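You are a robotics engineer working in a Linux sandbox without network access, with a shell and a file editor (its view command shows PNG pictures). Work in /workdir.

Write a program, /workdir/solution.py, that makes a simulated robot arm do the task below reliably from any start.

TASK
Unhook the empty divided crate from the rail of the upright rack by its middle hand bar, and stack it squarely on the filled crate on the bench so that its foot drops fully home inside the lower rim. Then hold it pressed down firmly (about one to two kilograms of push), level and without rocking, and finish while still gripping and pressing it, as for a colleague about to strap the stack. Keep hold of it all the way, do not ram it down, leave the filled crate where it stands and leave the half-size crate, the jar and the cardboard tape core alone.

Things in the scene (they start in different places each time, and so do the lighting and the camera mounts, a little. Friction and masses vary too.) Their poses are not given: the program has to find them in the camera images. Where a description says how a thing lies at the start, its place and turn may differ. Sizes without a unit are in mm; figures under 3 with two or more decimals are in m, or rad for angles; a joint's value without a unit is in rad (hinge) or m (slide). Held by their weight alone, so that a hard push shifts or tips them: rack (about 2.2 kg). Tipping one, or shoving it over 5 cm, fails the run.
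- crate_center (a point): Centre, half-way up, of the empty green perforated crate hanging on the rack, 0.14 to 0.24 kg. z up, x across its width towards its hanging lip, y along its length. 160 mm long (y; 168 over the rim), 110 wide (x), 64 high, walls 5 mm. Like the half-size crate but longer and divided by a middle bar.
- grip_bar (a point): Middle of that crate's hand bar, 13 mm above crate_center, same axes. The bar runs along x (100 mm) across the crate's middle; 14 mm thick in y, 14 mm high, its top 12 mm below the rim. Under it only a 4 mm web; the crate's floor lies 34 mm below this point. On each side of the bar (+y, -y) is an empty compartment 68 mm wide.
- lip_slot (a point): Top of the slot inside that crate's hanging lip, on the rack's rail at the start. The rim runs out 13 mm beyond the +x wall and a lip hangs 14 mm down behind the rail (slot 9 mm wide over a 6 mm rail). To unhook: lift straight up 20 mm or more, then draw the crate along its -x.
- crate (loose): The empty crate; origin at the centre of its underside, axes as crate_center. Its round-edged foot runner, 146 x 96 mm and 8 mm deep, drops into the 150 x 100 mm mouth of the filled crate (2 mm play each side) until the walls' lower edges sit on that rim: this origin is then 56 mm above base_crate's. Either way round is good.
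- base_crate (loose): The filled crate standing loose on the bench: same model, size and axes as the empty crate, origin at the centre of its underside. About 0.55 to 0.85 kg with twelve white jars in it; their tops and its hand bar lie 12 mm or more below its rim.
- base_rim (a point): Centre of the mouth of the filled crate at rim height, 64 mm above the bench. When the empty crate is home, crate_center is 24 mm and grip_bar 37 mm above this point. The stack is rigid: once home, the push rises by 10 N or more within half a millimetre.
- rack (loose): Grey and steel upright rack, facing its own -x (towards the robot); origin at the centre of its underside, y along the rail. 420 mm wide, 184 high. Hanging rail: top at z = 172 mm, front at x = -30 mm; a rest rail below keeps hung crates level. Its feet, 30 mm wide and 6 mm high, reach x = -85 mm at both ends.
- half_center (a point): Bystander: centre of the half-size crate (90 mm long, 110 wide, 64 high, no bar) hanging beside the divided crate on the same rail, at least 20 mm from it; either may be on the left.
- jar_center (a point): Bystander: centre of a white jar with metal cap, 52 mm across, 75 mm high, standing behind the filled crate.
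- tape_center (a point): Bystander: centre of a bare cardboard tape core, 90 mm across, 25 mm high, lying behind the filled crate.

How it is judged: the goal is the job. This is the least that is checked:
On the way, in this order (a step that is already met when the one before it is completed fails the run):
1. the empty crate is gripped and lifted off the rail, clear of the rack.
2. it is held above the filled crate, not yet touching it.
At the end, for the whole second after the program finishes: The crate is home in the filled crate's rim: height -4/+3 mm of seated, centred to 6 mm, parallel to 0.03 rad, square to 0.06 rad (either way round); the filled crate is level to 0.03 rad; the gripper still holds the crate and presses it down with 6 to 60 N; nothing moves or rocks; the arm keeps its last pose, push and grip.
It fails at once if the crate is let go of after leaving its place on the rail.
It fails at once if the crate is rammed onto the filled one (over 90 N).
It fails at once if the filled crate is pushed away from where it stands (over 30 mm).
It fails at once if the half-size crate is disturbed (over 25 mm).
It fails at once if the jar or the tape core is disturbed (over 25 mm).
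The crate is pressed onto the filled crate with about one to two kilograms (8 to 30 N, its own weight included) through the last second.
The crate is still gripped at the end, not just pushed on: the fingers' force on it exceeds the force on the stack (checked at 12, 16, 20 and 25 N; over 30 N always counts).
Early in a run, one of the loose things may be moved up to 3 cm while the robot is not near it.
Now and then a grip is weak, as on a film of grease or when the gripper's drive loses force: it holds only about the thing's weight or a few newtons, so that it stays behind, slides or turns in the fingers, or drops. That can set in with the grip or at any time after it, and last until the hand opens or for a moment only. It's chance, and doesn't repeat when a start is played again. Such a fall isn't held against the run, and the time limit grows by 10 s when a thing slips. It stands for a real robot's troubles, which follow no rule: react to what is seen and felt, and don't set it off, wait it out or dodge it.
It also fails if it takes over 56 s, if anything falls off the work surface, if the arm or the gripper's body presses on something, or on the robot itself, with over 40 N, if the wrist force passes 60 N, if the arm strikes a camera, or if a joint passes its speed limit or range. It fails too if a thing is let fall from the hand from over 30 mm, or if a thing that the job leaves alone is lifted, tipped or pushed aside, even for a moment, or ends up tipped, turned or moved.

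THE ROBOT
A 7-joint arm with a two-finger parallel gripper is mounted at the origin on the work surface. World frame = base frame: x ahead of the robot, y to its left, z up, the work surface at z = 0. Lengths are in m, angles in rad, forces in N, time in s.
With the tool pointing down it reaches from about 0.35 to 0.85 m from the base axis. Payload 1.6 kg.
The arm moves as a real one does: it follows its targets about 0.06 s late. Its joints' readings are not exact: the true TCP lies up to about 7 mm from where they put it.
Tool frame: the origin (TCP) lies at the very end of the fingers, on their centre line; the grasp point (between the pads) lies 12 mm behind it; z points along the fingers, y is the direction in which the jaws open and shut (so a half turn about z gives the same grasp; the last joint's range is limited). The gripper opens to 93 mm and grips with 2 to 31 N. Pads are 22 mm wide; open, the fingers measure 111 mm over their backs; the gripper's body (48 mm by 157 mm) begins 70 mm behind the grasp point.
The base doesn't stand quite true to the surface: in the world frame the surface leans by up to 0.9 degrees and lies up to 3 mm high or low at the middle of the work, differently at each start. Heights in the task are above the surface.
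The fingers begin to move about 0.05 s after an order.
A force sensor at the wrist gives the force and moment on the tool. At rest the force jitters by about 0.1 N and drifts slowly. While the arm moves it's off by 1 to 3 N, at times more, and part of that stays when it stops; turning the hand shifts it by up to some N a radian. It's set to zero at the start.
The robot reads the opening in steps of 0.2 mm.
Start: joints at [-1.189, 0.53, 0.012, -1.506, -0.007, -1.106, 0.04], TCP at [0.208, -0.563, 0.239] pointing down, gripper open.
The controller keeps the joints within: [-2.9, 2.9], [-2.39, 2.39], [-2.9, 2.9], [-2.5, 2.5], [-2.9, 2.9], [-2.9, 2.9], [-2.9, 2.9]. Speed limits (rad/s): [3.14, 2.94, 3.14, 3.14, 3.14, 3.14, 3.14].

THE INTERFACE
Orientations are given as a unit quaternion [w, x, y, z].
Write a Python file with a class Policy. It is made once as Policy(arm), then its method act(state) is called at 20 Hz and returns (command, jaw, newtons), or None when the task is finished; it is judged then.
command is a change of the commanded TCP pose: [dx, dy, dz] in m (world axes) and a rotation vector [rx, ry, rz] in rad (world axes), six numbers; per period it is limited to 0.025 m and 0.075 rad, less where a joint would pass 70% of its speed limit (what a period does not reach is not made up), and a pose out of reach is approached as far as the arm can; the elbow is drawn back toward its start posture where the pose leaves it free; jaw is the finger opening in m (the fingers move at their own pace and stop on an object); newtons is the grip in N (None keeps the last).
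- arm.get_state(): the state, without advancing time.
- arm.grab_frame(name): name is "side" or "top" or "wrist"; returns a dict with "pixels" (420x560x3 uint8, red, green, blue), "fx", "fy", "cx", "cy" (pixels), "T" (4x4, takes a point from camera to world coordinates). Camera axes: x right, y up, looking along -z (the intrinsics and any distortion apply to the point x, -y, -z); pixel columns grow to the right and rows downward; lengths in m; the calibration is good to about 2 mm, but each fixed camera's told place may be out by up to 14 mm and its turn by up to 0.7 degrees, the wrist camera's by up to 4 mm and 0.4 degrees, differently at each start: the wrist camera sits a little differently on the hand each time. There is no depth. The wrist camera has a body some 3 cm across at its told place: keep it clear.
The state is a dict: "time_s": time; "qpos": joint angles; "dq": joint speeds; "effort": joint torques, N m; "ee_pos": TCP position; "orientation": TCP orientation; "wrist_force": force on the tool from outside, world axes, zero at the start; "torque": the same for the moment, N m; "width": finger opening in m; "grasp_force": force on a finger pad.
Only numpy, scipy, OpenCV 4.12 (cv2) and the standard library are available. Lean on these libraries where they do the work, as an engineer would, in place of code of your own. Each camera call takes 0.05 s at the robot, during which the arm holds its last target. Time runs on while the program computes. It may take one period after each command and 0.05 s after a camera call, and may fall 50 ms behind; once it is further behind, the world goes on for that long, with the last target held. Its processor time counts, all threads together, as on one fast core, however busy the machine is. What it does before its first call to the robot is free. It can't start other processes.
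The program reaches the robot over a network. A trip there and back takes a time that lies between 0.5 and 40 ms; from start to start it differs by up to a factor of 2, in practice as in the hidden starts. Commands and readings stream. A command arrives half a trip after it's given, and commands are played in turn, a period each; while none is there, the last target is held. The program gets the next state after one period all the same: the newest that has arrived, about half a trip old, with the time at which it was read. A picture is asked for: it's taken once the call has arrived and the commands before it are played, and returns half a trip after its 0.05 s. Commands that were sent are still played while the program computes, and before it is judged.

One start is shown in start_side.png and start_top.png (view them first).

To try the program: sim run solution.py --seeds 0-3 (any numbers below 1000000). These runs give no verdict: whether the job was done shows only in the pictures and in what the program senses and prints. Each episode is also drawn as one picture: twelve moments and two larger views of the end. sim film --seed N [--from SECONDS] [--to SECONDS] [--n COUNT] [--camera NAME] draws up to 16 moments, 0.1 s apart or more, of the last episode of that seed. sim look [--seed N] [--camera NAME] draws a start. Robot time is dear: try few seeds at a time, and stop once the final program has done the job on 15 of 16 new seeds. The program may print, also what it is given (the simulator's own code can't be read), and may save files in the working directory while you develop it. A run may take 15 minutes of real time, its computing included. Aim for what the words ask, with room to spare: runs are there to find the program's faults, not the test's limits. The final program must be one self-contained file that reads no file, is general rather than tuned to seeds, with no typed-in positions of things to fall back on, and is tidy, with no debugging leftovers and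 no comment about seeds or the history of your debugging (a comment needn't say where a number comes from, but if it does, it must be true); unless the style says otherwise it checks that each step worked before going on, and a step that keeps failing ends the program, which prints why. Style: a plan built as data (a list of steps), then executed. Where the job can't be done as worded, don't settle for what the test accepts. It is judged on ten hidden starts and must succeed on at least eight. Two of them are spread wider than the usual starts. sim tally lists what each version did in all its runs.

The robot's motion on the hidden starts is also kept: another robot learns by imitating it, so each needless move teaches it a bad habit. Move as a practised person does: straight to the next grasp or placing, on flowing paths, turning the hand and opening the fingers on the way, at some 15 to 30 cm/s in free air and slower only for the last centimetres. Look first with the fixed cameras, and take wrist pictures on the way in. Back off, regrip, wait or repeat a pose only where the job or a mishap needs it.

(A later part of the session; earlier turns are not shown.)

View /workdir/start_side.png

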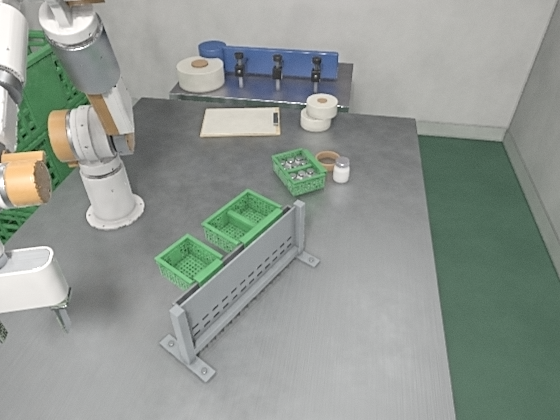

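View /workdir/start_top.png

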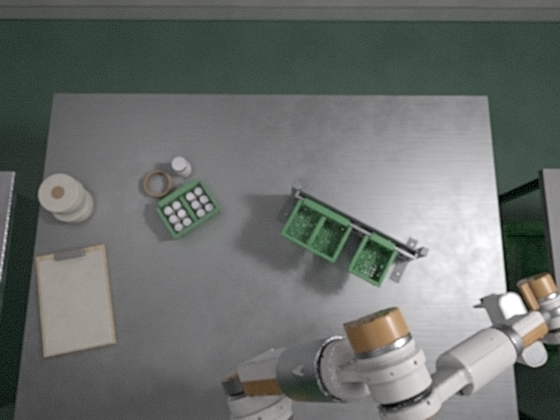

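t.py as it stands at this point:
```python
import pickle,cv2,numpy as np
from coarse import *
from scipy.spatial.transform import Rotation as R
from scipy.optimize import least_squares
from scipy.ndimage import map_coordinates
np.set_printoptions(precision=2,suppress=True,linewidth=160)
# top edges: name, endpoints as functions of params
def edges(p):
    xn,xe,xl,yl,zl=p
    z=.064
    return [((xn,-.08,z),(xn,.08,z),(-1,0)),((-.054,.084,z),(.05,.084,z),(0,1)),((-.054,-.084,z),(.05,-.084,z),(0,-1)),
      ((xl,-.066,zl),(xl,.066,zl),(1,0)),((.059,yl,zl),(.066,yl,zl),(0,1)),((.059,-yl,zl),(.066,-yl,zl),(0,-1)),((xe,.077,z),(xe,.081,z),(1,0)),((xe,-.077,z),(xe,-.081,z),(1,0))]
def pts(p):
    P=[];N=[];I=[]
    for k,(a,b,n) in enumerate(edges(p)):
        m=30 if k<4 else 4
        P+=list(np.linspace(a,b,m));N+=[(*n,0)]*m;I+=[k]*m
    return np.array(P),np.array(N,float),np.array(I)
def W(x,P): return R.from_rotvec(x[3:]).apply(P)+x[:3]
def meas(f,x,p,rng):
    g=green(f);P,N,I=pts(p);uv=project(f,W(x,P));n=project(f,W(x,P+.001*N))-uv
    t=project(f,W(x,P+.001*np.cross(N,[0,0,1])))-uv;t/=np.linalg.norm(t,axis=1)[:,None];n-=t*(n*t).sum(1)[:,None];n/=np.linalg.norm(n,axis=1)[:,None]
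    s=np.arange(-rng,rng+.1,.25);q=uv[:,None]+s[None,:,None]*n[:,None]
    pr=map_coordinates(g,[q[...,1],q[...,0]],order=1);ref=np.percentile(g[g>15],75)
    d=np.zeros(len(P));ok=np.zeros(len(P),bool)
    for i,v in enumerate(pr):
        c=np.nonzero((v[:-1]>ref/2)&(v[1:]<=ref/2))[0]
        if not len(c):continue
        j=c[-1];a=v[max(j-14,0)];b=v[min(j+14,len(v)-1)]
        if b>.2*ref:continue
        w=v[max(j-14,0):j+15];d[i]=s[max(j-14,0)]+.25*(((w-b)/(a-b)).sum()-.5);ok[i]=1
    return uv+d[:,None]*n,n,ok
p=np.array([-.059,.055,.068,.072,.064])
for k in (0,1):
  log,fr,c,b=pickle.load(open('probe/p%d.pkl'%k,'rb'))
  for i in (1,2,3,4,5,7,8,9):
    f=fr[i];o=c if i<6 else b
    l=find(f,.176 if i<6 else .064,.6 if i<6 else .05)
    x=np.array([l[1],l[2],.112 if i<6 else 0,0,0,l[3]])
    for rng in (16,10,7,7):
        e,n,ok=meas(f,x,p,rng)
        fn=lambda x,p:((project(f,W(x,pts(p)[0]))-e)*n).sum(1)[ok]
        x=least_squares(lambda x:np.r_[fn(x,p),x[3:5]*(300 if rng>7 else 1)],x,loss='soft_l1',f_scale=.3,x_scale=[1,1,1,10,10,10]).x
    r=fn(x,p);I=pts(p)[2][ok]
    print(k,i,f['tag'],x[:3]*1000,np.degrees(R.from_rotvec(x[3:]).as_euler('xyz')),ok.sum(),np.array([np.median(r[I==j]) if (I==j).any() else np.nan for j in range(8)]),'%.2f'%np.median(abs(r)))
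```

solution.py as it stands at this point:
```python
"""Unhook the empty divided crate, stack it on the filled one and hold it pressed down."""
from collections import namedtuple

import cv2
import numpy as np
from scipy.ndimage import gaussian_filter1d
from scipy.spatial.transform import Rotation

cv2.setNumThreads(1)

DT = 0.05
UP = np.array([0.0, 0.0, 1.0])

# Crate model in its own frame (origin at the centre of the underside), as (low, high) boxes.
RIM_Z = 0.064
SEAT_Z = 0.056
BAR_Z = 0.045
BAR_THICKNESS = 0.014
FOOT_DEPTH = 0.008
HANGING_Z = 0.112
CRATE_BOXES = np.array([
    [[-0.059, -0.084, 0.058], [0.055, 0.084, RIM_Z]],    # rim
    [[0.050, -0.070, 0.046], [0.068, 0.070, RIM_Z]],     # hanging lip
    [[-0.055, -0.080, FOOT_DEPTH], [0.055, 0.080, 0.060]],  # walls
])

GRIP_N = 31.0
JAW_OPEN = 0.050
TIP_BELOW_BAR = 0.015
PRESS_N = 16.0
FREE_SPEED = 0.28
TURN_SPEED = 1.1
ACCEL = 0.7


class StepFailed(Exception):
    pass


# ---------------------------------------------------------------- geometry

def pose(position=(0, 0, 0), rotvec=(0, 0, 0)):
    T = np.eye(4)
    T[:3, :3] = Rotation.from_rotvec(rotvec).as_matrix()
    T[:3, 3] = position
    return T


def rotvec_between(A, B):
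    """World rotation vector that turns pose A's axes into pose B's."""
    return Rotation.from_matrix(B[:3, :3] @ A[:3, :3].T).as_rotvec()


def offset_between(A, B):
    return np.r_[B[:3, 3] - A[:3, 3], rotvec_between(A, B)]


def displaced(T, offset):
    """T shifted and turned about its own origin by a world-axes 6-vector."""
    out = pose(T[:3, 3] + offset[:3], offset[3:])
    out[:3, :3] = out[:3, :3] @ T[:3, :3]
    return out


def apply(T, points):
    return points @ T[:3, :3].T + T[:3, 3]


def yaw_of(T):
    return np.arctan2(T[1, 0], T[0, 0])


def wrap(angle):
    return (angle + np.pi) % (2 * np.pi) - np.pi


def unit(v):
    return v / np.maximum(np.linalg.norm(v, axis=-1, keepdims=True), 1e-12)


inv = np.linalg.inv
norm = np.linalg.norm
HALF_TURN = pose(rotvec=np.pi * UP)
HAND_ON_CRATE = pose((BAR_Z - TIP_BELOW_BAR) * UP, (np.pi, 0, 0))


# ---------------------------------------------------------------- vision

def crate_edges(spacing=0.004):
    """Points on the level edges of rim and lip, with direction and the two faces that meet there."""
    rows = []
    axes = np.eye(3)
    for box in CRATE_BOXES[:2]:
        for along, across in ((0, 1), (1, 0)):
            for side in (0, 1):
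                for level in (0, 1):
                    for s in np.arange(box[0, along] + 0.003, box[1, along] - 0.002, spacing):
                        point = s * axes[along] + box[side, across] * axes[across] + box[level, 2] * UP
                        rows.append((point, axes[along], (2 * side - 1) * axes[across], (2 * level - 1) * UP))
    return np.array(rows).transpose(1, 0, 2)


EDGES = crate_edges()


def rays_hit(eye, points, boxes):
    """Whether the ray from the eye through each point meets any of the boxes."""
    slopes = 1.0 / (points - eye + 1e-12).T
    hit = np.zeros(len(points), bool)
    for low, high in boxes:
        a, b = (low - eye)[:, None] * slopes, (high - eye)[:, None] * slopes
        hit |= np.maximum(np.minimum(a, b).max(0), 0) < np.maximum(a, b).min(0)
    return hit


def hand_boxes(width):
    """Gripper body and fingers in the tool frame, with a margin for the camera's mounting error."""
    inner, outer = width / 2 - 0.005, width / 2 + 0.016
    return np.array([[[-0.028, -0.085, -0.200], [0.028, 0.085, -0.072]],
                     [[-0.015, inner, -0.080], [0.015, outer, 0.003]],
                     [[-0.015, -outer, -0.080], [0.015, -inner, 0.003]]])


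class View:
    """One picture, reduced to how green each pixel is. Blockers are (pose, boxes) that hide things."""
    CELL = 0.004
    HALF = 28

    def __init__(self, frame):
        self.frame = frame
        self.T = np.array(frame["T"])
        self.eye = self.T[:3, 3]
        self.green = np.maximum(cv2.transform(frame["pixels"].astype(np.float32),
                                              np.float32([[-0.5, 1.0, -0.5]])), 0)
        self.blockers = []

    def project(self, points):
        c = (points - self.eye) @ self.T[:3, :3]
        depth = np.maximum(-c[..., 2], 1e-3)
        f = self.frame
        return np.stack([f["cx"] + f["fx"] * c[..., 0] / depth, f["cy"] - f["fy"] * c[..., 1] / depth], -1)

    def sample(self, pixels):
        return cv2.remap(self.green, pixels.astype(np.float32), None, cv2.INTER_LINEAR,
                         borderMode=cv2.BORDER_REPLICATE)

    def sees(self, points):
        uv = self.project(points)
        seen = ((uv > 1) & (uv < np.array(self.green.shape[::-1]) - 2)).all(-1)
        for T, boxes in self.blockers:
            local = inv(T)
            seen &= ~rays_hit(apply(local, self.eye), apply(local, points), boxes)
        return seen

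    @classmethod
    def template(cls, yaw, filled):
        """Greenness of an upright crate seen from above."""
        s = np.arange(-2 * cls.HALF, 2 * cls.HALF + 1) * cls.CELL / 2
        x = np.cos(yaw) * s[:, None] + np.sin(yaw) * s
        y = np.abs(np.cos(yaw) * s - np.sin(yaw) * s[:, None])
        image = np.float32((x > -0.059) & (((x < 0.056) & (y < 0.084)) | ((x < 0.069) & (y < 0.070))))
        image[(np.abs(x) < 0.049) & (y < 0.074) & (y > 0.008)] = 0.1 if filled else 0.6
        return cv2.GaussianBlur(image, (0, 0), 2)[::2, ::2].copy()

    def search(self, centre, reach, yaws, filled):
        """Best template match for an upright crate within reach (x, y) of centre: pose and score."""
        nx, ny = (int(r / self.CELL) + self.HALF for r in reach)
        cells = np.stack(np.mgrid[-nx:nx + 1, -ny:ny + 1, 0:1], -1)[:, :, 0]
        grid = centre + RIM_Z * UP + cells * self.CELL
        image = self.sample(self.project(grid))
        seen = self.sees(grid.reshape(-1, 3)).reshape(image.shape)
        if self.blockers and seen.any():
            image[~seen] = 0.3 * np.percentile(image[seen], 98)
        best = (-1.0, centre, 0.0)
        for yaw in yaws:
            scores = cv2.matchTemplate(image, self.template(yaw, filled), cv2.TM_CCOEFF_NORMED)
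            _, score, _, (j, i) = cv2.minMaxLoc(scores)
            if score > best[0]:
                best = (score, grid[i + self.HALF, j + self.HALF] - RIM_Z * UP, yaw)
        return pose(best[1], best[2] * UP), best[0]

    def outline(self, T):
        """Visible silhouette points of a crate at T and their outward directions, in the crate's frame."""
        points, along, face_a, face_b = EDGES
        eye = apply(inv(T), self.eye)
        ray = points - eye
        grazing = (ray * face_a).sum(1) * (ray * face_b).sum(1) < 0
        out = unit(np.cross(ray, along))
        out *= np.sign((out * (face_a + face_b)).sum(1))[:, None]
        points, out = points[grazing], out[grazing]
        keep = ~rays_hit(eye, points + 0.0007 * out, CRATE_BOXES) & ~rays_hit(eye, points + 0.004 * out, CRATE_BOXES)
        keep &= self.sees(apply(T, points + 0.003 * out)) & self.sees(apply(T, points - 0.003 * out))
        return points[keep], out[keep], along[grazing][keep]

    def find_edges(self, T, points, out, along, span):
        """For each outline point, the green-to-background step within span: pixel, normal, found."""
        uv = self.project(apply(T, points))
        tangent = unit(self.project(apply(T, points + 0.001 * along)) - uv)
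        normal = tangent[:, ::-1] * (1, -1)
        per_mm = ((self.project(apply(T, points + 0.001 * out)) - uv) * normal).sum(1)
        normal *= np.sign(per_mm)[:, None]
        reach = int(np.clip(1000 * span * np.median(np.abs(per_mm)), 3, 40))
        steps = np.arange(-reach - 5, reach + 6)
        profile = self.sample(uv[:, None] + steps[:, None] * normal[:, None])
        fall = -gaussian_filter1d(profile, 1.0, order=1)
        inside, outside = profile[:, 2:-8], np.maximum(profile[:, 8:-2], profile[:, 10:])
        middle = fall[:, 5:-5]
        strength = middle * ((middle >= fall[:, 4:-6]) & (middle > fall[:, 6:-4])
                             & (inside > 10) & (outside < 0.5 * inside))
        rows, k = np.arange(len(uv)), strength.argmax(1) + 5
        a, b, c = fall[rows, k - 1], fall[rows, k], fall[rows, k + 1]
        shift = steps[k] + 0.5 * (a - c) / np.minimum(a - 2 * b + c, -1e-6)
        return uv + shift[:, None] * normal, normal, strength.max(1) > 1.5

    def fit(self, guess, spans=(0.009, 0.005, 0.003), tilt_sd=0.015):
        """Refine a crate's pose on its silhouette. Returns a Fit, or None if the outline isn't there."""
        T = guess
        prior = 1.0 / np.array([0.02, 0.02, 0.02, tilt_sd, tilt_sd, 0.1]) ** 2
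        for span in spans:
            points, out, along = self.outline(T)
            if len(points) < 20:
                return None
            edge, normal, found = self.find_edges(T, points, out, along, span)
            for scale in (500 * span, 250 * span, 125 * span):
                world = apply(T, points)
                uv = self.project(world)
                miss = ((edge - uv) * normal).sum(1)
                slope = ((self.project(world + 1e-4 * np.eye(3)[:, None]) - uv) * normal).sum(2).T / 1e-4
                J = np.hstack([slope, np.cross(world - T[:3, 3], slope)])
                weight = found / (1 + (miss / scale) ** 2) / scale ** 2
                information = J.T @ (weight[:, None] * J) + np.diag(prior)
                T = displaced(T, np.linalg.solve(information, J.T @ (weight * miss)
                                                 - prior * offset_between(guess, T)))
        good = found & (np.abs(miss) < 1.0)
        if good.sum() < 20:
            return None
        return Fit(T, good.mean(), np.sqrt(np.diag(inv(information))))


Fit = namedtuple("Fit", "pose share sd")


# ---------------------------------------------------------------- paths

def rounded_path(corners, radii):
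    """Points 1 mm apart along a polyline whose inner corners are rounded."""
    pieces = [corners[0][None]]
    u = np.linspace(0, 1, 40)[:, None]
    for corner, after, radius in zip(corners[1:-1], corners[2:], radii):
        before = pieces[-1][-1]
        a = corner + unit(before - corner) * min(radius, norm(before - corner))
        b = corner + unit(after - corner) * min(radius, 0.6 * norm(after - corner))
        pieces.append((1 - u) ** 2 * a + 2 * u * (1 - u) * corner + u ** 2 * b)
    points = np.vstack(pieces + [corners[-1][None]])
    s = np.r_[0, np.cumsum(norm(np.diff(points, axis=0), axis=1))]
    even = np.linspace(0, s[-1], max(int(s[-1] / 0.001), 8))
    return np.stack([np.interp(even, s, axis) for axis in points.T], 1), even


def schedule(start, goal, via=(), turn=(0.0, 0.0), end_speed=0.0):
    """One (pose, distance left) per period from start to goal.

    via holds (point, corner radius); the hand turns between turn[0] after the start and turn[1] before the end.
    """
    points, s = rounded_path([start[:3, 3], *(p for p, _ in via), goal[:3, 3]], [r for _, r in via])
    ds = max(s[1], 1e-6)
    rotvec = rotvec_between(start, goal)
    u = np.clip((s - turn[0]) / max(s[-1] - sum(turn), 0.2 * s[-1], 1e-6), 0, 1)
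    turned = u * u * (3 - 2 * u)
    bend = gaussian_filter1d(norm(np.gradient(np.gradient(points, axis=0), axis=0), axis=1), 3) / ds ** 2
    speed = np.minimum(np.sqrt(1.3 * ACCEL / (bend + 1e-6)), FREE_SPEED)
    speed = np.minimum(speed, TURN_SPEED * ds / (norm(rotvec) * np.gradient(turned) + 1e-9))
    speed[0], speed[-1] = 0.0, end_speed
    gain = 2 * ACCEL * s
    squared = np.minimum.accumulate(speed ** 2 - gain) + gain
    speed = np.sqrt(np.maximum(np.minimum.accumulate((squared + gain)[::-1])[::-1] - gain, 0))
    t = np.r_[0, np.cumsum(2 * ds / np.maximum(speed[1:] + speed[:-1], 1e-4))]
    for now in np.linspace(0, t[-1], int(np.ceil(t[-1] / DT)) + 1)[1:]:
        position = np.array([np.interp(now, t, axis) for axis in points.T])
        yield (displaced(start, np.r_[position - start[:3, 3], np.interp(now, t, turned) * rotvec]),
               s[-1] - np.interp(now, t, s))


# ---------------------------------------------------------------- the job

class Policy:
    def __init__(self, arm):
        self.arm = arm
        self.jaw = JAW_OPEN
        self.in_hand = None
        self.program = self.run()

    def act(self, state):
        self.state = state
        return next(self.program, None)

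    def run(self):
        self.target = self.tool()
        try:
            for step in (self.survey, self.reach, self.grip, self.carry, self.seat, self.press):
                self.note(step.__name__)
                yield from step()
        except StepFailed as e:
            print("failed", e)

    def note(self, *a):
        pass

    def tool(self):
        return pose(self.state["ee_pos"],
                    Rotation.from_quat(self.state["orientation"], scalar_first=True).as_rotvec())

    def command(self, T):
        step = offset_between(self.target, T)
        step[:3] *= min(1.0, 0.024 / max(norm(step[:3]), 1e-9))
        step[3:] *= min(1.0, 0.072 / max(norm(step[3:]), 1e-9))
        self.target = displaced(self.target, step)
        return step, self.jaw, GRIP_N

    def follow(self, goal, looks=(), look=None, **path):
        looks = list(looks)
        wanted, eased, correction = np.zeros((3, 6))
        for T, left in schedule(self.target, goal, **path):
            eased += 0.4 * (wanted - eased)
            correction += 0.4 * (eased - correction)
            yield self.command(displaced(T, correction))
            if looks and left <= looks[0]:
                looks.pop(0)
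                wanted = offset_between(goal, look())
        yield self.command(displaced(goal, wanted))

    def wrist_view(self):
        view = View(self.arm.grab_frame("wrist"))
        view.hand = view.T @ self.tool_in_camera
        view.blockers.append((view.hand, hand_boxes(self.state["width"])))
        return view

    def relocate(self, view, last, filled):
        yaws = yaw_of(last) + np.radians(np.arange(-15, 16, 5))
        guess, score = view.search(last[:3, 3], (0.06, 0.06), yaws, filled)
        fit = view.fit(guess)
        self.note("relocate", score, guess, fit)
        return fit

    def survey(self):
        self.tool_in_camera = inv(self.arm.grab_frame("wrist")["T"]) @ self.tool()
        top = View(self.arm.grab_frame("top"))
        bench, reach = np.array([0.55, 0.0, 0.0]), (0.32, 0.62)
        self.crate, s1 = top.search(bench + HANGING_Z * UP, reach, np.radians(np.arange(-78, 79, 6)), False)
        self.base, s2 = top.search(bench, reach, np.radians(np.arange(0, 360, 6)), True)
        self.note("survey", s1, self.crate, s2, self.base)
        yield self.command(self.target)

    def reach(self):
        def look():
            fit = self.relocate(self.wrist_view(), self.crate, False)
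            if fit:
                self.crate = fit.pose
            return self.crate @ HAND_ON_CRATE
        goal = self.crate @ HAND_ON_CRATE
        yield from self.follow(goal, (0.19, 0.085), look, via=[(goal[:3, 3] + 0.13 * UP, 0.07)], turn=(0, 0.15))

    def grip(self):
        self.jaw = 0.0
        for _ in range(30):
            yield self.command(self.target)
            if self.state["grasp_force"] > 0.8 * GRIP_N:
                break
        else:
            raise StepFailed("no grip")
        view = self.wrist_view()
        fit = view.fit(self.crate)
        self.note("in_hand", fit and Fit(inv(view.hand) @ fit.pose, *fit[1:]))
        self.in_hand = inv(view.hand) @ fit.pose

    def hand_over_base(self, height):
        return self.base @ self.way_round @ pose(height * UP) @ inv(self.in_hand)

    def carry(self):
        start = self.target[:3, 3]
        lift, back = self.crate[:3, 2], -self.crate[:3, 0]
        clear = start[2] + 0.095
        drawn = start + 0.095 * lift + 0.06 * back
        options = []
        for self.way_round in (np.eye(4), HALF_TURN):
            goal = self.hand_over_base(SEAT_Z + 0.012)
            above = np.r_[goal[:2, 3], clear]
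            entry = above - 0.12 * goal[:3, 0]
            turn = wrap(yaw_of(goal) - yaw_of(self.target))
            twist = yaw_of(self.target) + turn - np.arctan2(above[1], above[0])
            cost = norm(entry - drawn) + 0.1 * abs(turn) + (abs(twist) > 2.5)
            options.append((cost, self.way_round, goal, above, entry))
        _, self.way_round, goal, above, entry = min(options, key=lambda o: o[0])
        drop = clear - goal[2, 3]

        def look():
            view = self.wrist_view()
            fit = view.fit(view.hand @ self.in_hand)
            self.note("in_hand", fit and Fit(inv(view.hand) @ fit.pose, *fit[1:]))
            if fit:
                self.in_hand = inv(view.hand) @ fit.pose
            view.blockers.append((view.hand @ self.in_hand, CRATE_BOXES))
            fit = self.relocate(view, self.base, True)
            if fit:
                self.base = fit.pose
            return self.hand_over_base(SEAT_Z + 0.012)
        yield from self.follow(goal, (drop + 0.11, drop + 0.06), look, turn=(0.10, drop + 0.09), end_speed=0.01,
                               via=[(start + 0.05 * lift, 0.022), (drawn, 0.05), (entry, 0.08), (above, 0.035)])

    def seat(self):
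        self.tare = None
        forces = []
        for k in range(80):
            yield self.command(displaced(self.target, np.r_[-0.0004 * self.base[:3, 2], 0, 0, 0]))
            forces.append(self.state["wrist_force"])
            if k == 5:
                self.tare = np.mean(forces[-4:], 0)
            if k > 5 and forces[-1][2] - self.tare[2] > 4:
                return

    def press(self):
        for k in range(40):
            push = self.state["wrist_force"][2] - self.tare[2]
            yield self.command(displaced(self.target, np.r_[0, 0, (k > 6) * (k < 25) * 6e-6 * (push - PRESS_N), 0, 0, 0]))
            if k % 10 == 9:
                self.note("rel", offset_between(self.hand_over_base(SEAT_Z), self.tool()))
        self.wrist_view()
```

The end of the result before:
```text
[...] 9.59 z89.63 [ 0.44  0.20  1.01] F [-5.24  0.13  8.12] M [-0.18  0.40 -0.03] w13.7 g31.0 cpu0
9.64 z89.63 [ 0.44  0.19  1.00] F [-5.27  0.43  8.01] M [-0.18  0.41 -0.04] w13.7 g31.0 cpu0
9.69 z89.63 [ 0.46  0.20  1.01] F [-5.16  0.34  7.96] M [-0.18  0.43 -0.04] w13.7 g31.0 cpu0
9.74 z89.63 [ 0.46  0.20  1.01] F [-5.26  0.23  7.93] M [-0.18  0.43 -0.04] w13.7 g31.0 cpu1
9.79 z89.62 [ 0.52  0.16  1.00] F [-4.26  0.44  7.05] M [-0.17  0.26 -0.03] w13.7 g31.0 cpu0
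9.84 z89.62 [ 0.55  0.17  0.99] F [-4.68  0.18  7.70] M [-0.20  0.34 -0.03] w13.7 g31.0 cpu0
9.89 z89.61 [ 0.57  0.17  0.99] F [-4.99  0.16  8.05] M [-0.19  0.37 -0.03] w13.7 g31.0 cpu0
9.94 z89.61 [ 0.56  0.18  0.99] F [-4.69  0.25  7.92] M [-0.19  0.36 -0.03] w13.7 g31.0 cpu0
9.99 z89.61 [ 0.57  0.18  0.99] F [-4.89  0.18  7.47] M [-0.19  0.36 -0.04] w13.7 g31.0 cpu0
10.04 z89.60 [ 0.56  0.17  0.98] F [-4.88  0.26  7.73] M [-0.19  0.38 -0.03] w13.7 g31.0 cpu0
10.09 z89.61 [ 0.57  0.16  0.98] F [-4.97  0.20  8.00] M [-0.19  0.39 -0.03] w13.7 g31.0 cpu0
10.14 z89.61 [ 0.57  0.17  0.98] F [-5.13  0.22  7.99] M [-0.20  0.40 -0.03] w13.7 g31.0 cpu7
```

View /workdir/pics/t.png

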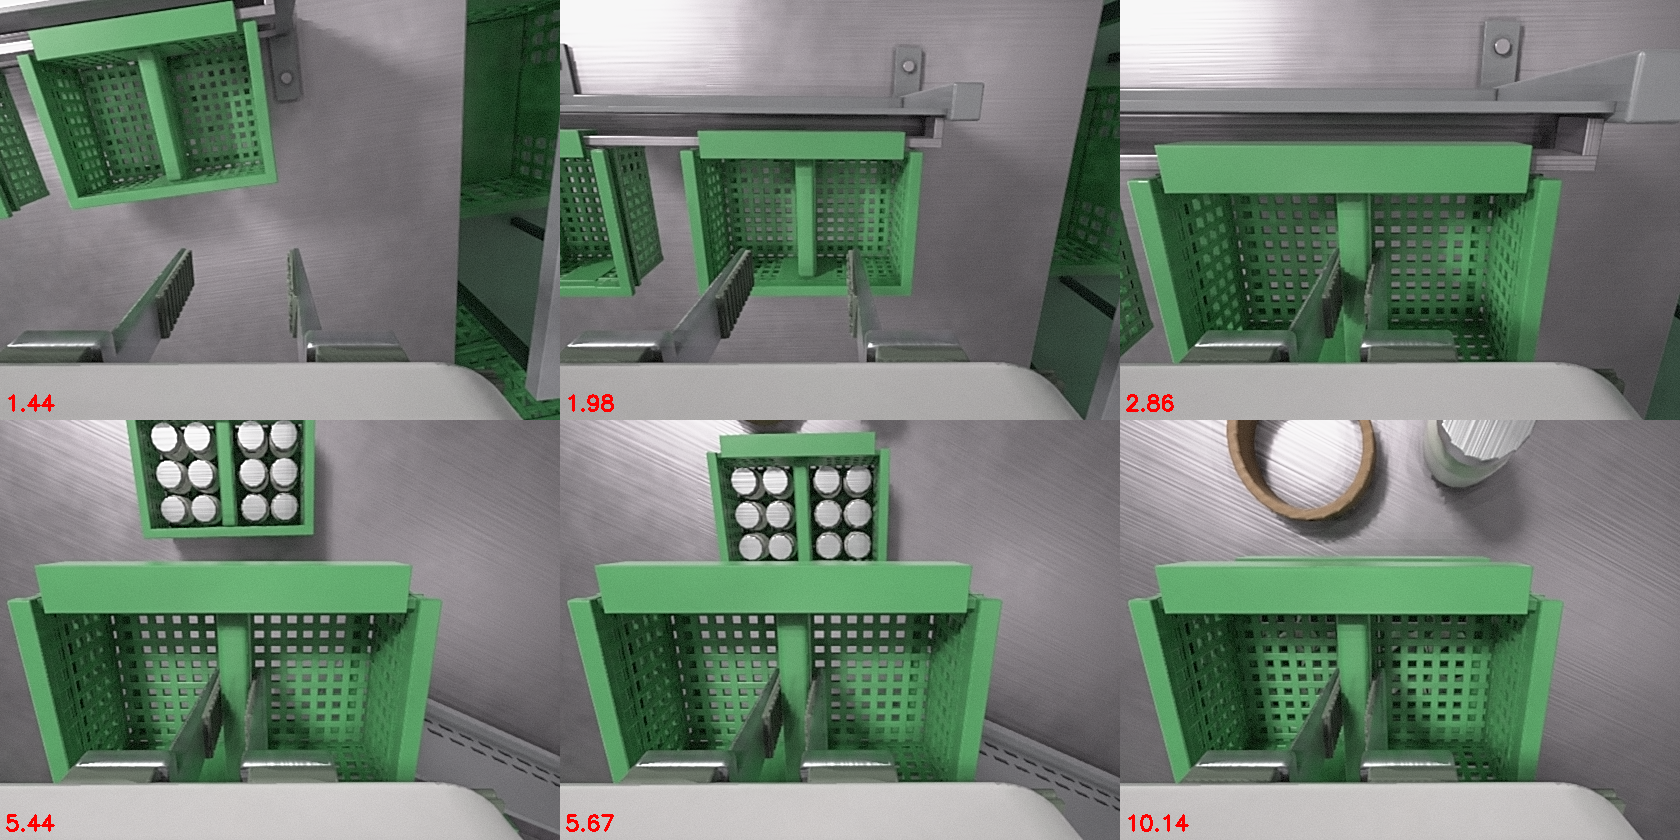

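```bash
cd /workdir; cat > t.py <<'E'
import pickle,glob,numpy as np,cv2
from dev import *
from dev import _fmt
log,fr,notes=pickle.load(open(sorted(glob.glob('logs/*.pkl'))[0],'rb'))
st=fr[0][1];H=pose(st['ee_pos'],Rotation.from_quat(st['orientation'],scalar_first=True).as_rotvec());tc=inv(fr[0][2]['T'])@H
o=[]
for k in (4,5,6,7):
    v=View(fr[k][2]);h=v.T@tc;v.blockers.append((h,hand_boxes(.014)))
    f=v.fit(h@inv(HAND_ON_CRATE));print(_fmt(inv(h)@f.pose),f.share)
    p,out,al=v.outline(f.pose);e,n,ok=v.find_edges(f.pose,p,out,al,.003);uv=v.project(apply(f.pose,p));m=((e-uv)*n).sum(1)
    if k in(5,):
        for a,b,c in zip(p,m,ok):print(a*1000,'%.2f'%b,c)
    im=cv2.resize(fr[k][2]['pixels'][100:380,:420,::-1],None,fx=2.2,fy=2.2,interpolation=cv2.INTER_CUBIC)
    for a,b,c in zip(uv,m,ok): cv2.circle(im,(int((a[0]+.5)*2.2),int((a[1]-99.5)*2.2)),2,(255,0,0) if c and abs(b)<1 else (0,0,255),-1)
    o.append(im)
cv2.imwrite('pics/t.png',np.vstack([np.hstack(o[:2]),np.hstack(o[2:])]))
E
python3 t.py
```

View /workdir/pics/t.png

```text
[-1.8 -0.6 30.9][179.77  -0.05   0.04] 0.9365079365079365
[-0.7 -0.6 30.9][179.7    0.05   0.11] 0.7419354838709677
[  8. -84.  64.] 0.16 True
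[ 12. -84.  64.] 0.08 True
[ 16. -84.  64.] 0.22 True
[ 20. -84.  64.] 0.02 True
[ 24. -84.  64.] -0.01 True
[ 28. -84.  64.] -0.05 True
[ 32. -84.  64.] -0.01 True
[ 36. -84.  64.] -0.01 True
[ 40. -84.  64.] -0.11 True
[ 44. -84.  64.] -0.18 True
[ 48. -84.  64.] -0.12 True
[ 52. -84.  64.] -0.22 True
[ 8. 84. 64.] 0.10 True
[12. 84. 64.] 0.11 True
[16. 84. 64.] 0.01 True
[20. 84. 64.] 0.00 True
[24. 84. 64.] -0.05 True
[28. 84. 64.] -0.06 True
[32. 84. 64.] -0.04 True
[36. 84. 64.] -0.09 True
[40. 84. 64.] -0.08 True
[44. 84. 64.] -0.17 True
[ 55. -81.  58.] 0.11 True
[55. 79. 58.] 0.02 True
[ 61. -70.  64.] 1.83 True
[ 65. -70.  64.] 1.81 True
[61. 70. 64.] 0.70 True
[65. 70. 64.] 0.69 True
[ 68. -67.  46.] -1.89 True
[ 68. -63.  46.] -2.07 True
[ 68. -59.  46.] -1.97 True
[ 68. -55.  46.] -1.82 True
[ 68. -51.  46.] -1.83 True
[ 68. -47.  46.] -2.00 True
[ 68. -43.  46.] -1.67 True
[ 68. -39.  46.] -0.19 True
[ 68. -35.  46.] 0.82 True
[ 68. -31.  46.] 0.79 True
[ 68. -27.  46.] 0.27 True
[ 68. -23.  46.] -0.04 True
[ 68. -19.  46.] 0.38 True
[ 68. -15.  46.] 0.05 True
[ 68. -11.  46.] -0.16 True
[68. -7. 46.] 0.58 True
[68. -3. 46.] 0.80 True
[68.  1. 46.] 0.65 True
[68.  5. 46.] 0.24 True
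[68.  9. 46.] -0.06 True
[68. 13. 46.] 0.10 True
[68. 17. 46.] 0.14 True
[68. 21. 46.] -0.03 True
[68. 25. 46.] -0.14 True
[68. 29. 46.] 0.28 True
[68. 33. 46.] 0.43 True
[68. 37. 46.] -1.02 True
[68. 41. 46.] -2.67 True
[68. 45. 46.] -2.94 True
[68. 49. 46.] -2.93 True
[68. 53. 46.] -3.14 True
[68. 57. 46.] -3.13 True
[68. 61. 46.] -2.98 True
[68. 65. 46.] -3.15 True
[-1.9 -0.5 30.9][179.84  -0.03  -0.09] 0.7936507936507936
[ 1.7 -0.2 31.2][179.99   0.46   0.07] 0.78125
```

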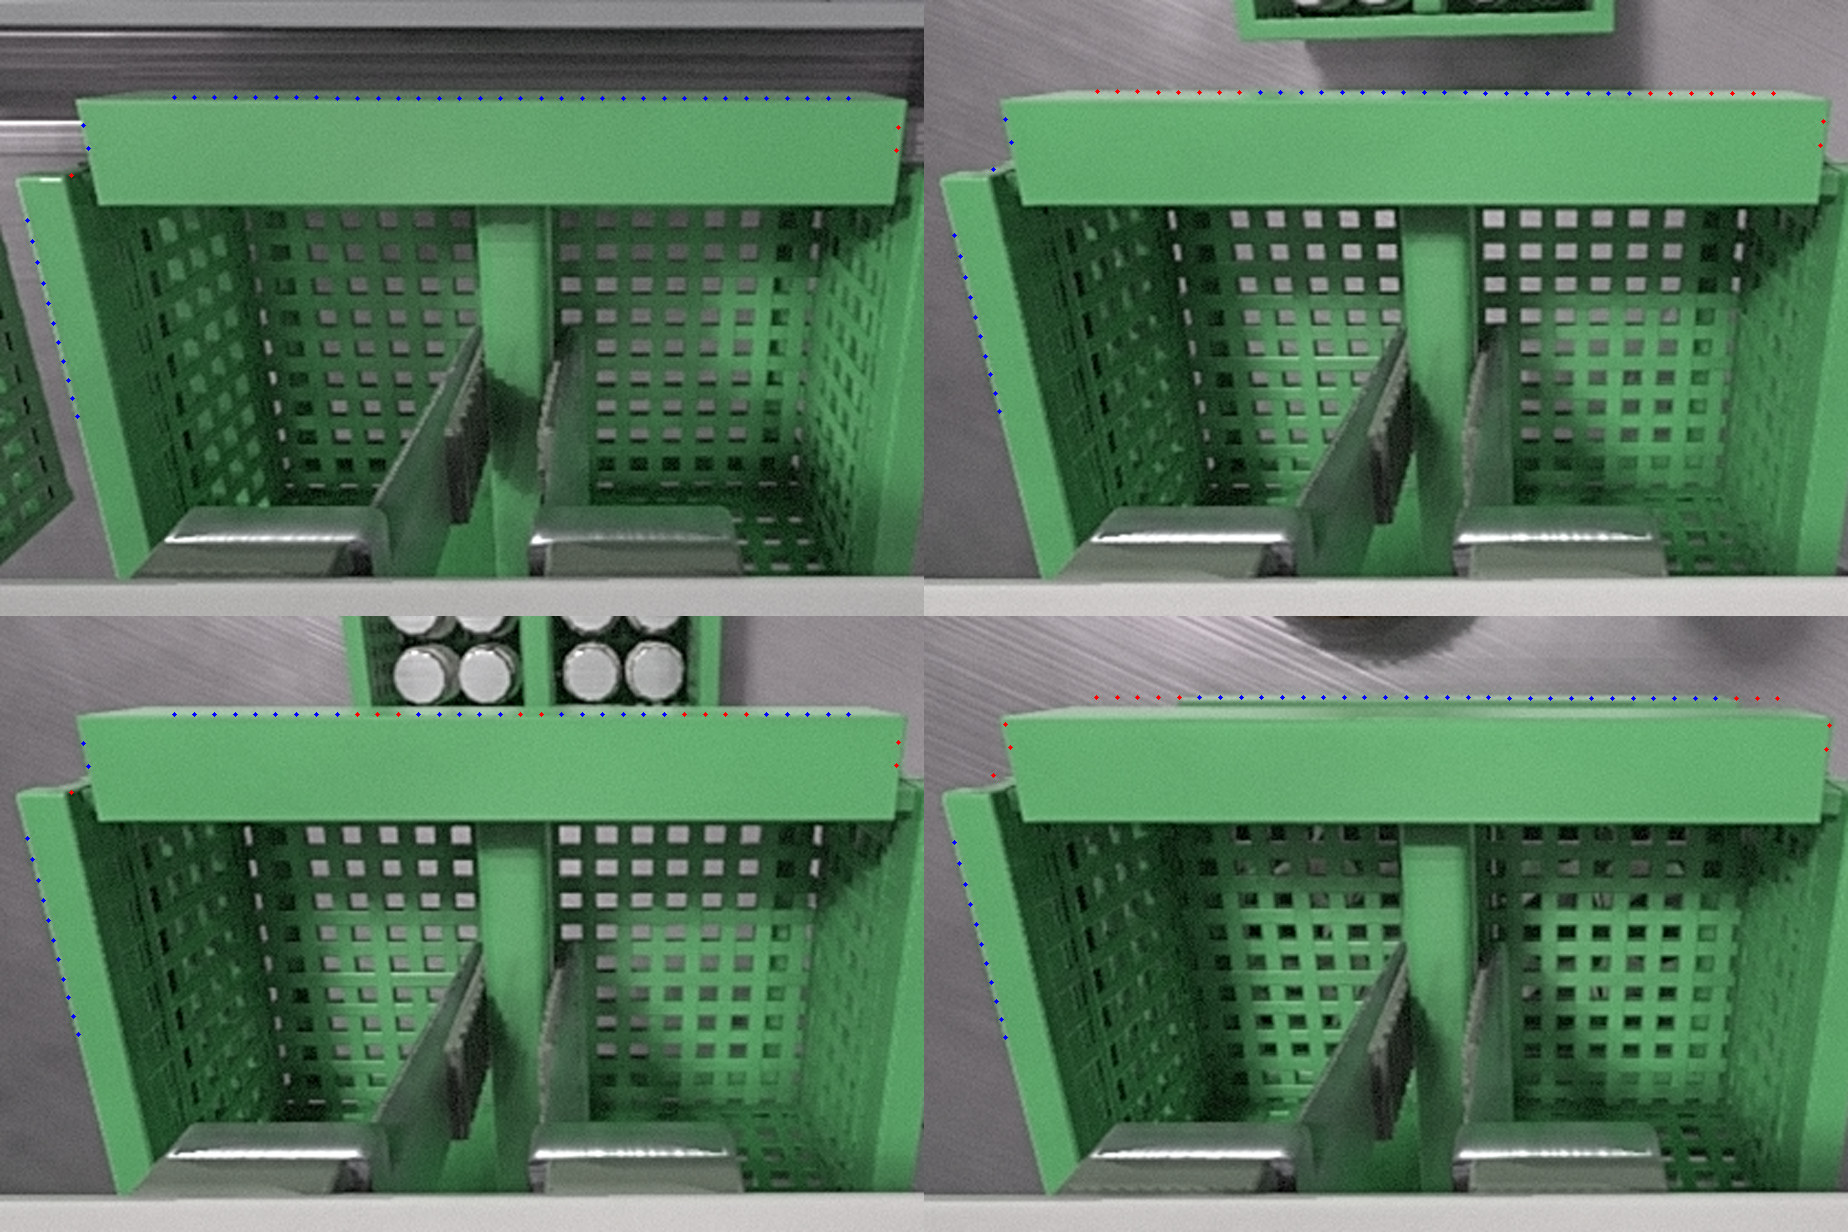

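```bash
cd /workdir; python3 - <<'E'
s=open('solution.py').read()
a=s.index('def crate_edges');b=s.index('def rays_hit')
s=s[:a]+'''def box_edges(box):
    """Points on a box's level edges: rows of (point, direction, side face normal, top or bottom normal)."""
    axes = np.eye(3)
    return np.array([
        (s * axes[along] + box[side, 1 - along] * axes[1 - along] + box[level, 2] * UP,
         axes[along], (2 * side - 1) * axes[1 - along], (2 * level - 1) * UP)
        for along in (0, 1) for side in (0, 1) for level in (0, 1)
        for s in np.arange(box[0, along] + 0.003, box[1, along] - 0.002, 0.004)])


OUTER_EDGES = np.concatenate([box_edges(box) for box in CRATE_BOXES[:2]]).transpose(1, 0, 2)
MOUTH_EDGES = np.array([row for row in box_edges(MOUTH) if row[3, 2] > 0]).transpose(1, 0, 2)


'''+s[b:]
s=s.replace('''
GRIP_N =''','''MOUTH = np.array([[-0.050, -0.075, 0.0], [0.050, 0.075, RIM_Z]])

GRIP_N =''').replace('-0.070, 0.046], [0.068, 0.070','-0.0705, 0.046], [0.068, 0.0705')
s=s.replace('''        self.blockers = []
''','''        self.bright = frame["pixels"][..., 1].astype(np.float32)
        self.blockers = []
''').replace('''    def sample(self, pixels):
        return cv2.remap(self.green, pixels.astype(np.float32), None, cv2.INTER_LINEAR,
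                         borderMode=cv2.BORDER_REPLICATE)

''','').replace('self.sample(self.project(grid))','sample(self.green, self.project(grid))')
s=s.replace('def hand_boxes','''def sample(image, pixels):
    return cv2.remap(image, pixels.astype(np.float32), None, cv2.INTER_LINEAR, borderMode=cv2.BORDER_REPLICATE)


def hand_boxes''')
a=s.index('    def outline');b=s.index('Fit = named')
s=s[:a]+'''    def outline(self, T, fine):
        """Edge points to look for on a crate at T: (point, direction, way off the plastic, is on the mouth).

        The fine set adds the mouth's edges and leaves out faces seen so flat that they mirror the bench.
        """
        points, along, side, level = OUTER_EDGES
        eye = apply(inv(T), self.eye)
        ray = unit(points - eye)
        facing = -(ray * side).sum(1)
        out = unit(np.cross(ray, along))
        out *= np.sign((out * (side + level)).sum(1))[:, None]
        keep = facing * (ray * level).sum(1) > 0
        if fine:
            keep &= (facing < 0) | (facing > 0.4)
        points, along, out = points[keep], along[keep], out[keep]
        keep = ~rays_hit(eye, points + 0.0007 * out, CRATE_BOXES) & ~rays_hit(eye, points + 0.004 * out, CRATE_BOXES)
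        edges = np.stack([points, along, out])[:, keep]
        mouth = np.zeros(edges.shape[1], bool)
        if fine:
            edges = np.concatenate([edges, MOUTH_EDGES[:3] * np.array([1, 1, -1])[:, None, None]], 1)
            mouth = np.arange(edges.shape[1]) >= len(mouth)
        points, _, out = edges
        keep = self.sees(apply(T, points + 0.003 * out)) & self.sees(apply(T, points - 0.003 * out))
        return (*edges[:, keep], mouth[keep])

    def find_edges(self, T, points, along, out, mouth, span):
        """The step off the plastic within span of each edge point: pixel, image normal, whether found.

        Outer edges are steps in greenness, the mouth's edges are steps in brightness.
        """
        uv = self.project(apply(T, points))
        tangent = unit(self.project(apply(T, points + 0.001 * along)) - uv)
        normal = tangent[:, ::-1] * (1, -1)
        per_mm = ((self.project(apply(T, points + 0.001 * out)) - uv) * normal).sum(1)
        normal *= np.sign(per_mm)[:, None]
        reach = int(np.clip(1000 * span * np.median(np.abs(per_mm)), 2, 40))
        steps = np.arange(-reach - 5, reach + 6)
        pixels = uv[:, None] + steps[:, None] * normal[:, None]
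        green = sample(self.green, pixels)
        fall = -gaussian_filter1d(np.where(mouth[:, None], sample(self.bright, pixels), green), 1.0, order=1)
        inside, outside = green[:, 2:-8], np.maximum(green[:, 8:-2], green[:, 10:])
        middle = fall[:, 5:-5]
        strength = middle * ((middle >= fall[:, 4:-6]) & (middle > fall[:, 6:-4]) & (inside > 10)
                             & (mouth[:, None] | (outside < 0.5 * inside)))
        rows, k = np.arange(len(uv)), strength.argmax(1) + 5
        a, b, c = fall[rows, k - 1], fall[rows, k], fall[rows, k + 1]
        shift = steps[k] + 0.5 * (a - c) / np.minimum(a - 2 * b + c, -1e-6)
        return uv + shift[:, None] * normal, normal, strength.max(1) > np.where(mouth, 3.0, 1.5)

    def fit(self, guess, spans=(0.009, 0.005, 0.002, 0.0015), tilt_sd=0.015):
        """Refine a crate's pose on its edges. Returns a Fit, or None if the edges aren't there."""
        T = guess
        prior = 1.0 / np.array([0.02, 0.02, 0.02, tilt_sd, tilt_sd, 0.1]) ** 2
        for span in spans:
            points, along, out, mouth = self.outline(T, fine=span < 0.003)
            if len(points) < 20:
                return None
            edge, normal, found = self.find_edges(T, points, along, out, mouth, span)
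            for scale in (800 * span, 400 * span, 250 * span):
                world = apply(T, points)
                uv = self.project(world)
                miss = ((edge - uv) * normal).sum(1)
                slope = ((self.project(world + 1e-4 * np.eye(3)[:, None]) - uv) * normal).sum(2).T / 1e-4
                J = np.hstack([slope, np.cross(world - T[:3, 3], slope)])
                weight = found / (scale ** 2 + miss ** 2)
                information = J.T @ (weight[:, None] * J) + np.diag(prior)
                T = displaced(T, np.linalg.solve(information, J.T @ (weight * miss)
                                                 - prior * offset_between(guess, T)))
        good = found & (np.abs(miss) < 1.0)
        if good.sum() < 20:
            return None
        return Fit(T, good.mean(), np.sqrt(np.diag(inv(information))))


'''+s[b:]
open('solution.py','w').write(s)
E
cat solution.py devtail.py > dev.py
cat > t.py <<'E'
import pickle,glob,numpy as np,cv2
from dev import *
from dev import _fmt
def res(v,f):
    p,al,out,mo=v.outline(f.pose,True);e,n,ok=v.find_edges(f.pose,p,al,out,mo,.002);uv=v.project(apply(f.pose,p));m=((e-uv)*n).sum(1)
    key=[('x%d'%round(a[0]*1e3) if b[1] else 'y%d'%round(a[1]*1e3)) for a,b in zip(p,al)];key=np.array(key)
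    return ' '.join('%s:%.2f(%d)'%(k,np.median(m[(key==k)&ok]),(ok&(key==k)).sum()) for k in sorted(set(key)) if (ok&(key==k)).any())
log,fr,notes=pickle.load(open(sorted(glob.glob('logs/*.pkl'))[0],'rb'))
st=fr[0][1];H=pose(st['ee_pos'],Rotation.from_quat(st['orientation'],scalar_first=True).as_rotvec());tc=inv(fr[0][2]['T'])@H
for k in (4,5,6,7):
    v=View(fr[k][2]);h=v.T@tc;v.blockers.append((h,hand_boxes(.014)))
    f=v.fit(h@inv(HAND_ON_CRATE));print(_fmt(f._replace(pose=inv(h)@f.pose)),res(v,f))
for k in (0,1):
  log,fr,c,b=pickle.load(open('probe/p%d.pkl'%k,'rb'))
  for i in (1,2,3,4,5,7,8,9):
    v=View(fr[i]);h=v.T@tc;v.blockers.append((h,hand_boxes(.05)));o=c if i<6 else b
    g,s=v.search(np.array([o[1],o[2],.112*(i<6)]),(.05,.05),o[3]+np.radians([-5,0,5]),i>6)
    f=v.fit(g);print(_fmt(f),res(v,f))
E
python3 t.py
```

```text
Fit([-0.7 -0.8 31.1][-179.36   -0.02    0.11] share 0.84 sd [0.2 0.1 0.1 3.2 2.8 0.8]) x50:-0.02(36) y-70:0.14(2) y-75:-0.15(11) y-84:-0.07(13) y70:-0.00(2) y75:-1.61(11) y84:-0.22(10)
Fit([-1.  -0.7 30.8][-179.52   -0.35    0.02] share 0.97 sd [0.2 0.1 0.1 3.3 2.7 0.9]) x50:0.03(36) y-70:0.12(2) y-75:-0.55(11) y-84:-0.21(13) y70:0.02(2) y75:-0.71(11) y84:-0.41(10)
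Fit([-1.  -0.7 30.8][-179.54   -0.37    0.02] share 0.97 sd [0.2 0.1 0.1 3.3 2.6 0.9]) x50:0.02(36) y-70:0.07(2) y-75:-0.62(11) y-84:-0.27(13) y70:0.06(2) y75:-0.79(11) y84:-0.34(11)
Fit([ 1.3 -0.1 30.8][179.78   0.22   0.09] share 0.59 sd [0.2 0.1 0.1 3.5 2.7 1.2]) x50:4.85(37) y-70:0.00(2) y-75:-0.70(11) y-84:-0.25(13) y70:0.07(2) y75:-0.70(11) y84:-0.33(11)
Fit([520.9 218.4 119.3][ 1.3  -0.92 16.91] share 0.83 sd [0.2 0.1 0.1 1.8 3.7 0.7]) x-50:-0.19(37) x-59:-0.59(31) x50:0.36(35) x55:-0.13(5) x68:0.19(34) y-75:0.01(24) y70:-1.15(3) y75:-0.30(24) y84:-1.32(5)
Fit([519.7 217.8 117. ][ 0.41 -0.48 16.85] share 0.80 sd [0.2 0.2 0.2 3.6 3.5 1. ]) x-50:-0.19(16) x-59:-0.21(16) x50:0.01(36) y-70:0.25(2) y-75:0.35(15) y-84:0.02(23) y70:0.02(3) y75:-1.37(24) y84:-0.27(28)
Fit([519.1 217.7 116.4][ 0.43 -0.28 16.91] share 0.85 sd [0.2 0.2 0.2 4.9 3.3 1.1]) x-50:-0.27(16) x-59:-0.13(18) x50:0.02(36) y-70:0.21(2) y-75:0.07(20) y-84:-0.03(28) y70:0.17(2) y75:-1.29(17) y84:-0.20(21)
Fit([518.8 217.3 116.6][ 0.51  0.08 16.95] share 0.82 sd [0.2 0.2 0.2 5.1 3.5 1.2]) x-50:-0.08(15) x50:-0.10(35) y-70:0.53(2) y-75:-0.04(22) y-84:-0.08(27) y70:0.35(2) y75:-1.49(16) y84:-0.19(21)
Fit([520.1 217.4 117.9][ 0.78 -0.89 16.97] share 0.76 sd [0.3 0.2 0.1 5.6 3.9 1.2]) x50:-0.02(34) y-70:0.37(2) y-75:-0.30(16) y-84:-0.11(19) y70:-2.38(2) y75:-0.19(16) y84:-0.67(5)
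Fit([ 676.8 -128.8    1.2][  0.99  -0.01 -57.53] share 0.91 sd [0.2 0.2 0.1 4.5 4.4 0.8]) x-50:-0.33(37) x-59:-0.16(41) x50:1.03(33) x55:-0.52(6) x68:0.38(34) y-70:-0.24(3) y-75:-0.38(24) y-84:-0.15(28) y70:-0.58(3) y75:-0.21(23) y84:-0.06(28)
Fit([ 676.5 -129.1    1.5][  1.05  -0.02 -57.57] share 0.93 sd [0.2 0.2 0.1 3.7 3.7 0.7]) x-50:-0.56(37) x-59:-0.25(41) x50:0.71(37) x55:-0.57(6) x68:0.38(34) y-70:-0.24(3) y-75:-0.63(24) y-84:-0.17(28) y70:-0.51(3) y75:-0.25(24) y84:-0.18(28)
Fit([ 675.7 -129.8    2. ][  0.98   0.09 -57.64] share 0.92 sd [0.1 0.2 0.1 3.1 3.  0.7]) x-50:-0.86(20) x-59:-0.48(21) x50:0.75(37) x55:-0.51(6) x68:0.41(34) y-70:-0.36(3) y-75:-0.72(24) y-84:-0.28(28) y70:-0.57(3) y75:-0.38(23) y84:-0.15(27)
Fit([ 424.6 -418.2  108.4][-0.15 -1.58 -1.11] share 0.97 sd [0.2 0.1 0.1 2.7 2.6 0.7]) x-50:-0.11(26) x-59:-0.09(20) x50:0.36(36) x68:0.30(34) y-70:0.20(3) y-75:0.19(19) y-84:-0.00(28) y70:-0.35(3) y75:-0.40(24) y84:-0.23(28)
Fit([ 424.2 -417.6  107.7][ 0.2  -1.64 -1.13] share 0.95 sd [0.2 0.2 0.2 4.2 2.4 0.9]) x-50:-0.06(18) x-59:-0.16(19) x50:0.00(36) y-70:0.28(2) y-75:0.41(22) y-84:0.11(28) y70:-0.42(3) y75:-0.43(23) y84:-0.17(27)
Fit([ 424.2 -417.6  107.6][ 0.05 -1.64 -1.07] share 0.96 sd [0.2 0.2 0.2 4.2 2.3 0.9]) x-50:-0.06(18) x-59:-0.06(19) x50:0.01(37) y-70:0.30(2) y-75:0.39(23) y-84:0.14(28) y70:-0.42(3) y75:-0.39(22) y84:-0.19(26)
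Fit([ 423.9 -417.8  107.6][ 0.03 -1.57 -1.1 ] share 0.98 sd [0.1 0.2 0.1 4.1 2.  0.8]) x-50:-0.02(15) x-59:-0.14(17) x50:0.01(36) y-70:0.43(2) y-75:0.45(23) y-84:0.12(28) y70:-0.36(3) y75:-0.51(22) y84:-0.16(26)
Fit([ 423.  -418.5  108.1][-0.77 -1.22 -1.11] share 0.86 sd [0.2 0.2 0.2 6.  2.5 0.9]) x50:0.01(36) y-70:0.94(2) y-75:1.81(18) y-84:0.01(24) y70:-0.50(3) y75:-0.47(21) y84:-0.20(25)
Fit([663.  104.3   1.9][ 0.02 -0.66 25.23] share 0.94 sd [0.2 0.2 0.1 3.5 3.9 0.7]) x-50:0.62(32) x-59:0.07(41) x50:0.05(37) x55:-0.87(6) x68:0.09(34) y-70:-0.04(3) y-75:-0.01(24) y-84:0.00(28) y70:-0.26(3) y75:-0.54(24) y84:-0.17(28)
Fit([663.  104.1   1.9][ 0.06 -0.88 25.18] share 0.97 sd [0.2 0.1 0.1 2.7 3.3 0.6]) x-50:0.08(34) x-59:0.01(41) x50:0.10(37) x55:-0.79(6) x68:0.07(34) y-70:-0.14(3) y-75:-0.36(24) y-84:-0.01(28) y70:-0.15(3) y75:-0.60(24) y84:-0.17(28)
Fit([662.9 103.7   1.8][ 0.24 -1.22 25.2 ] share 0.99 sd [0.1 0.1 0.1 1.6 2.1 0.5]) x-50:0.09(37) x-59:-0.02(33) x50:0.06(37) x55:-0.66(6) x68:0.04(34) y-70:-0.15(3) y-75:-0.59(24) y-84:-0.07(28) y70:-0.13(3) y75:-0.84(24) y84:-0.10(28)
```

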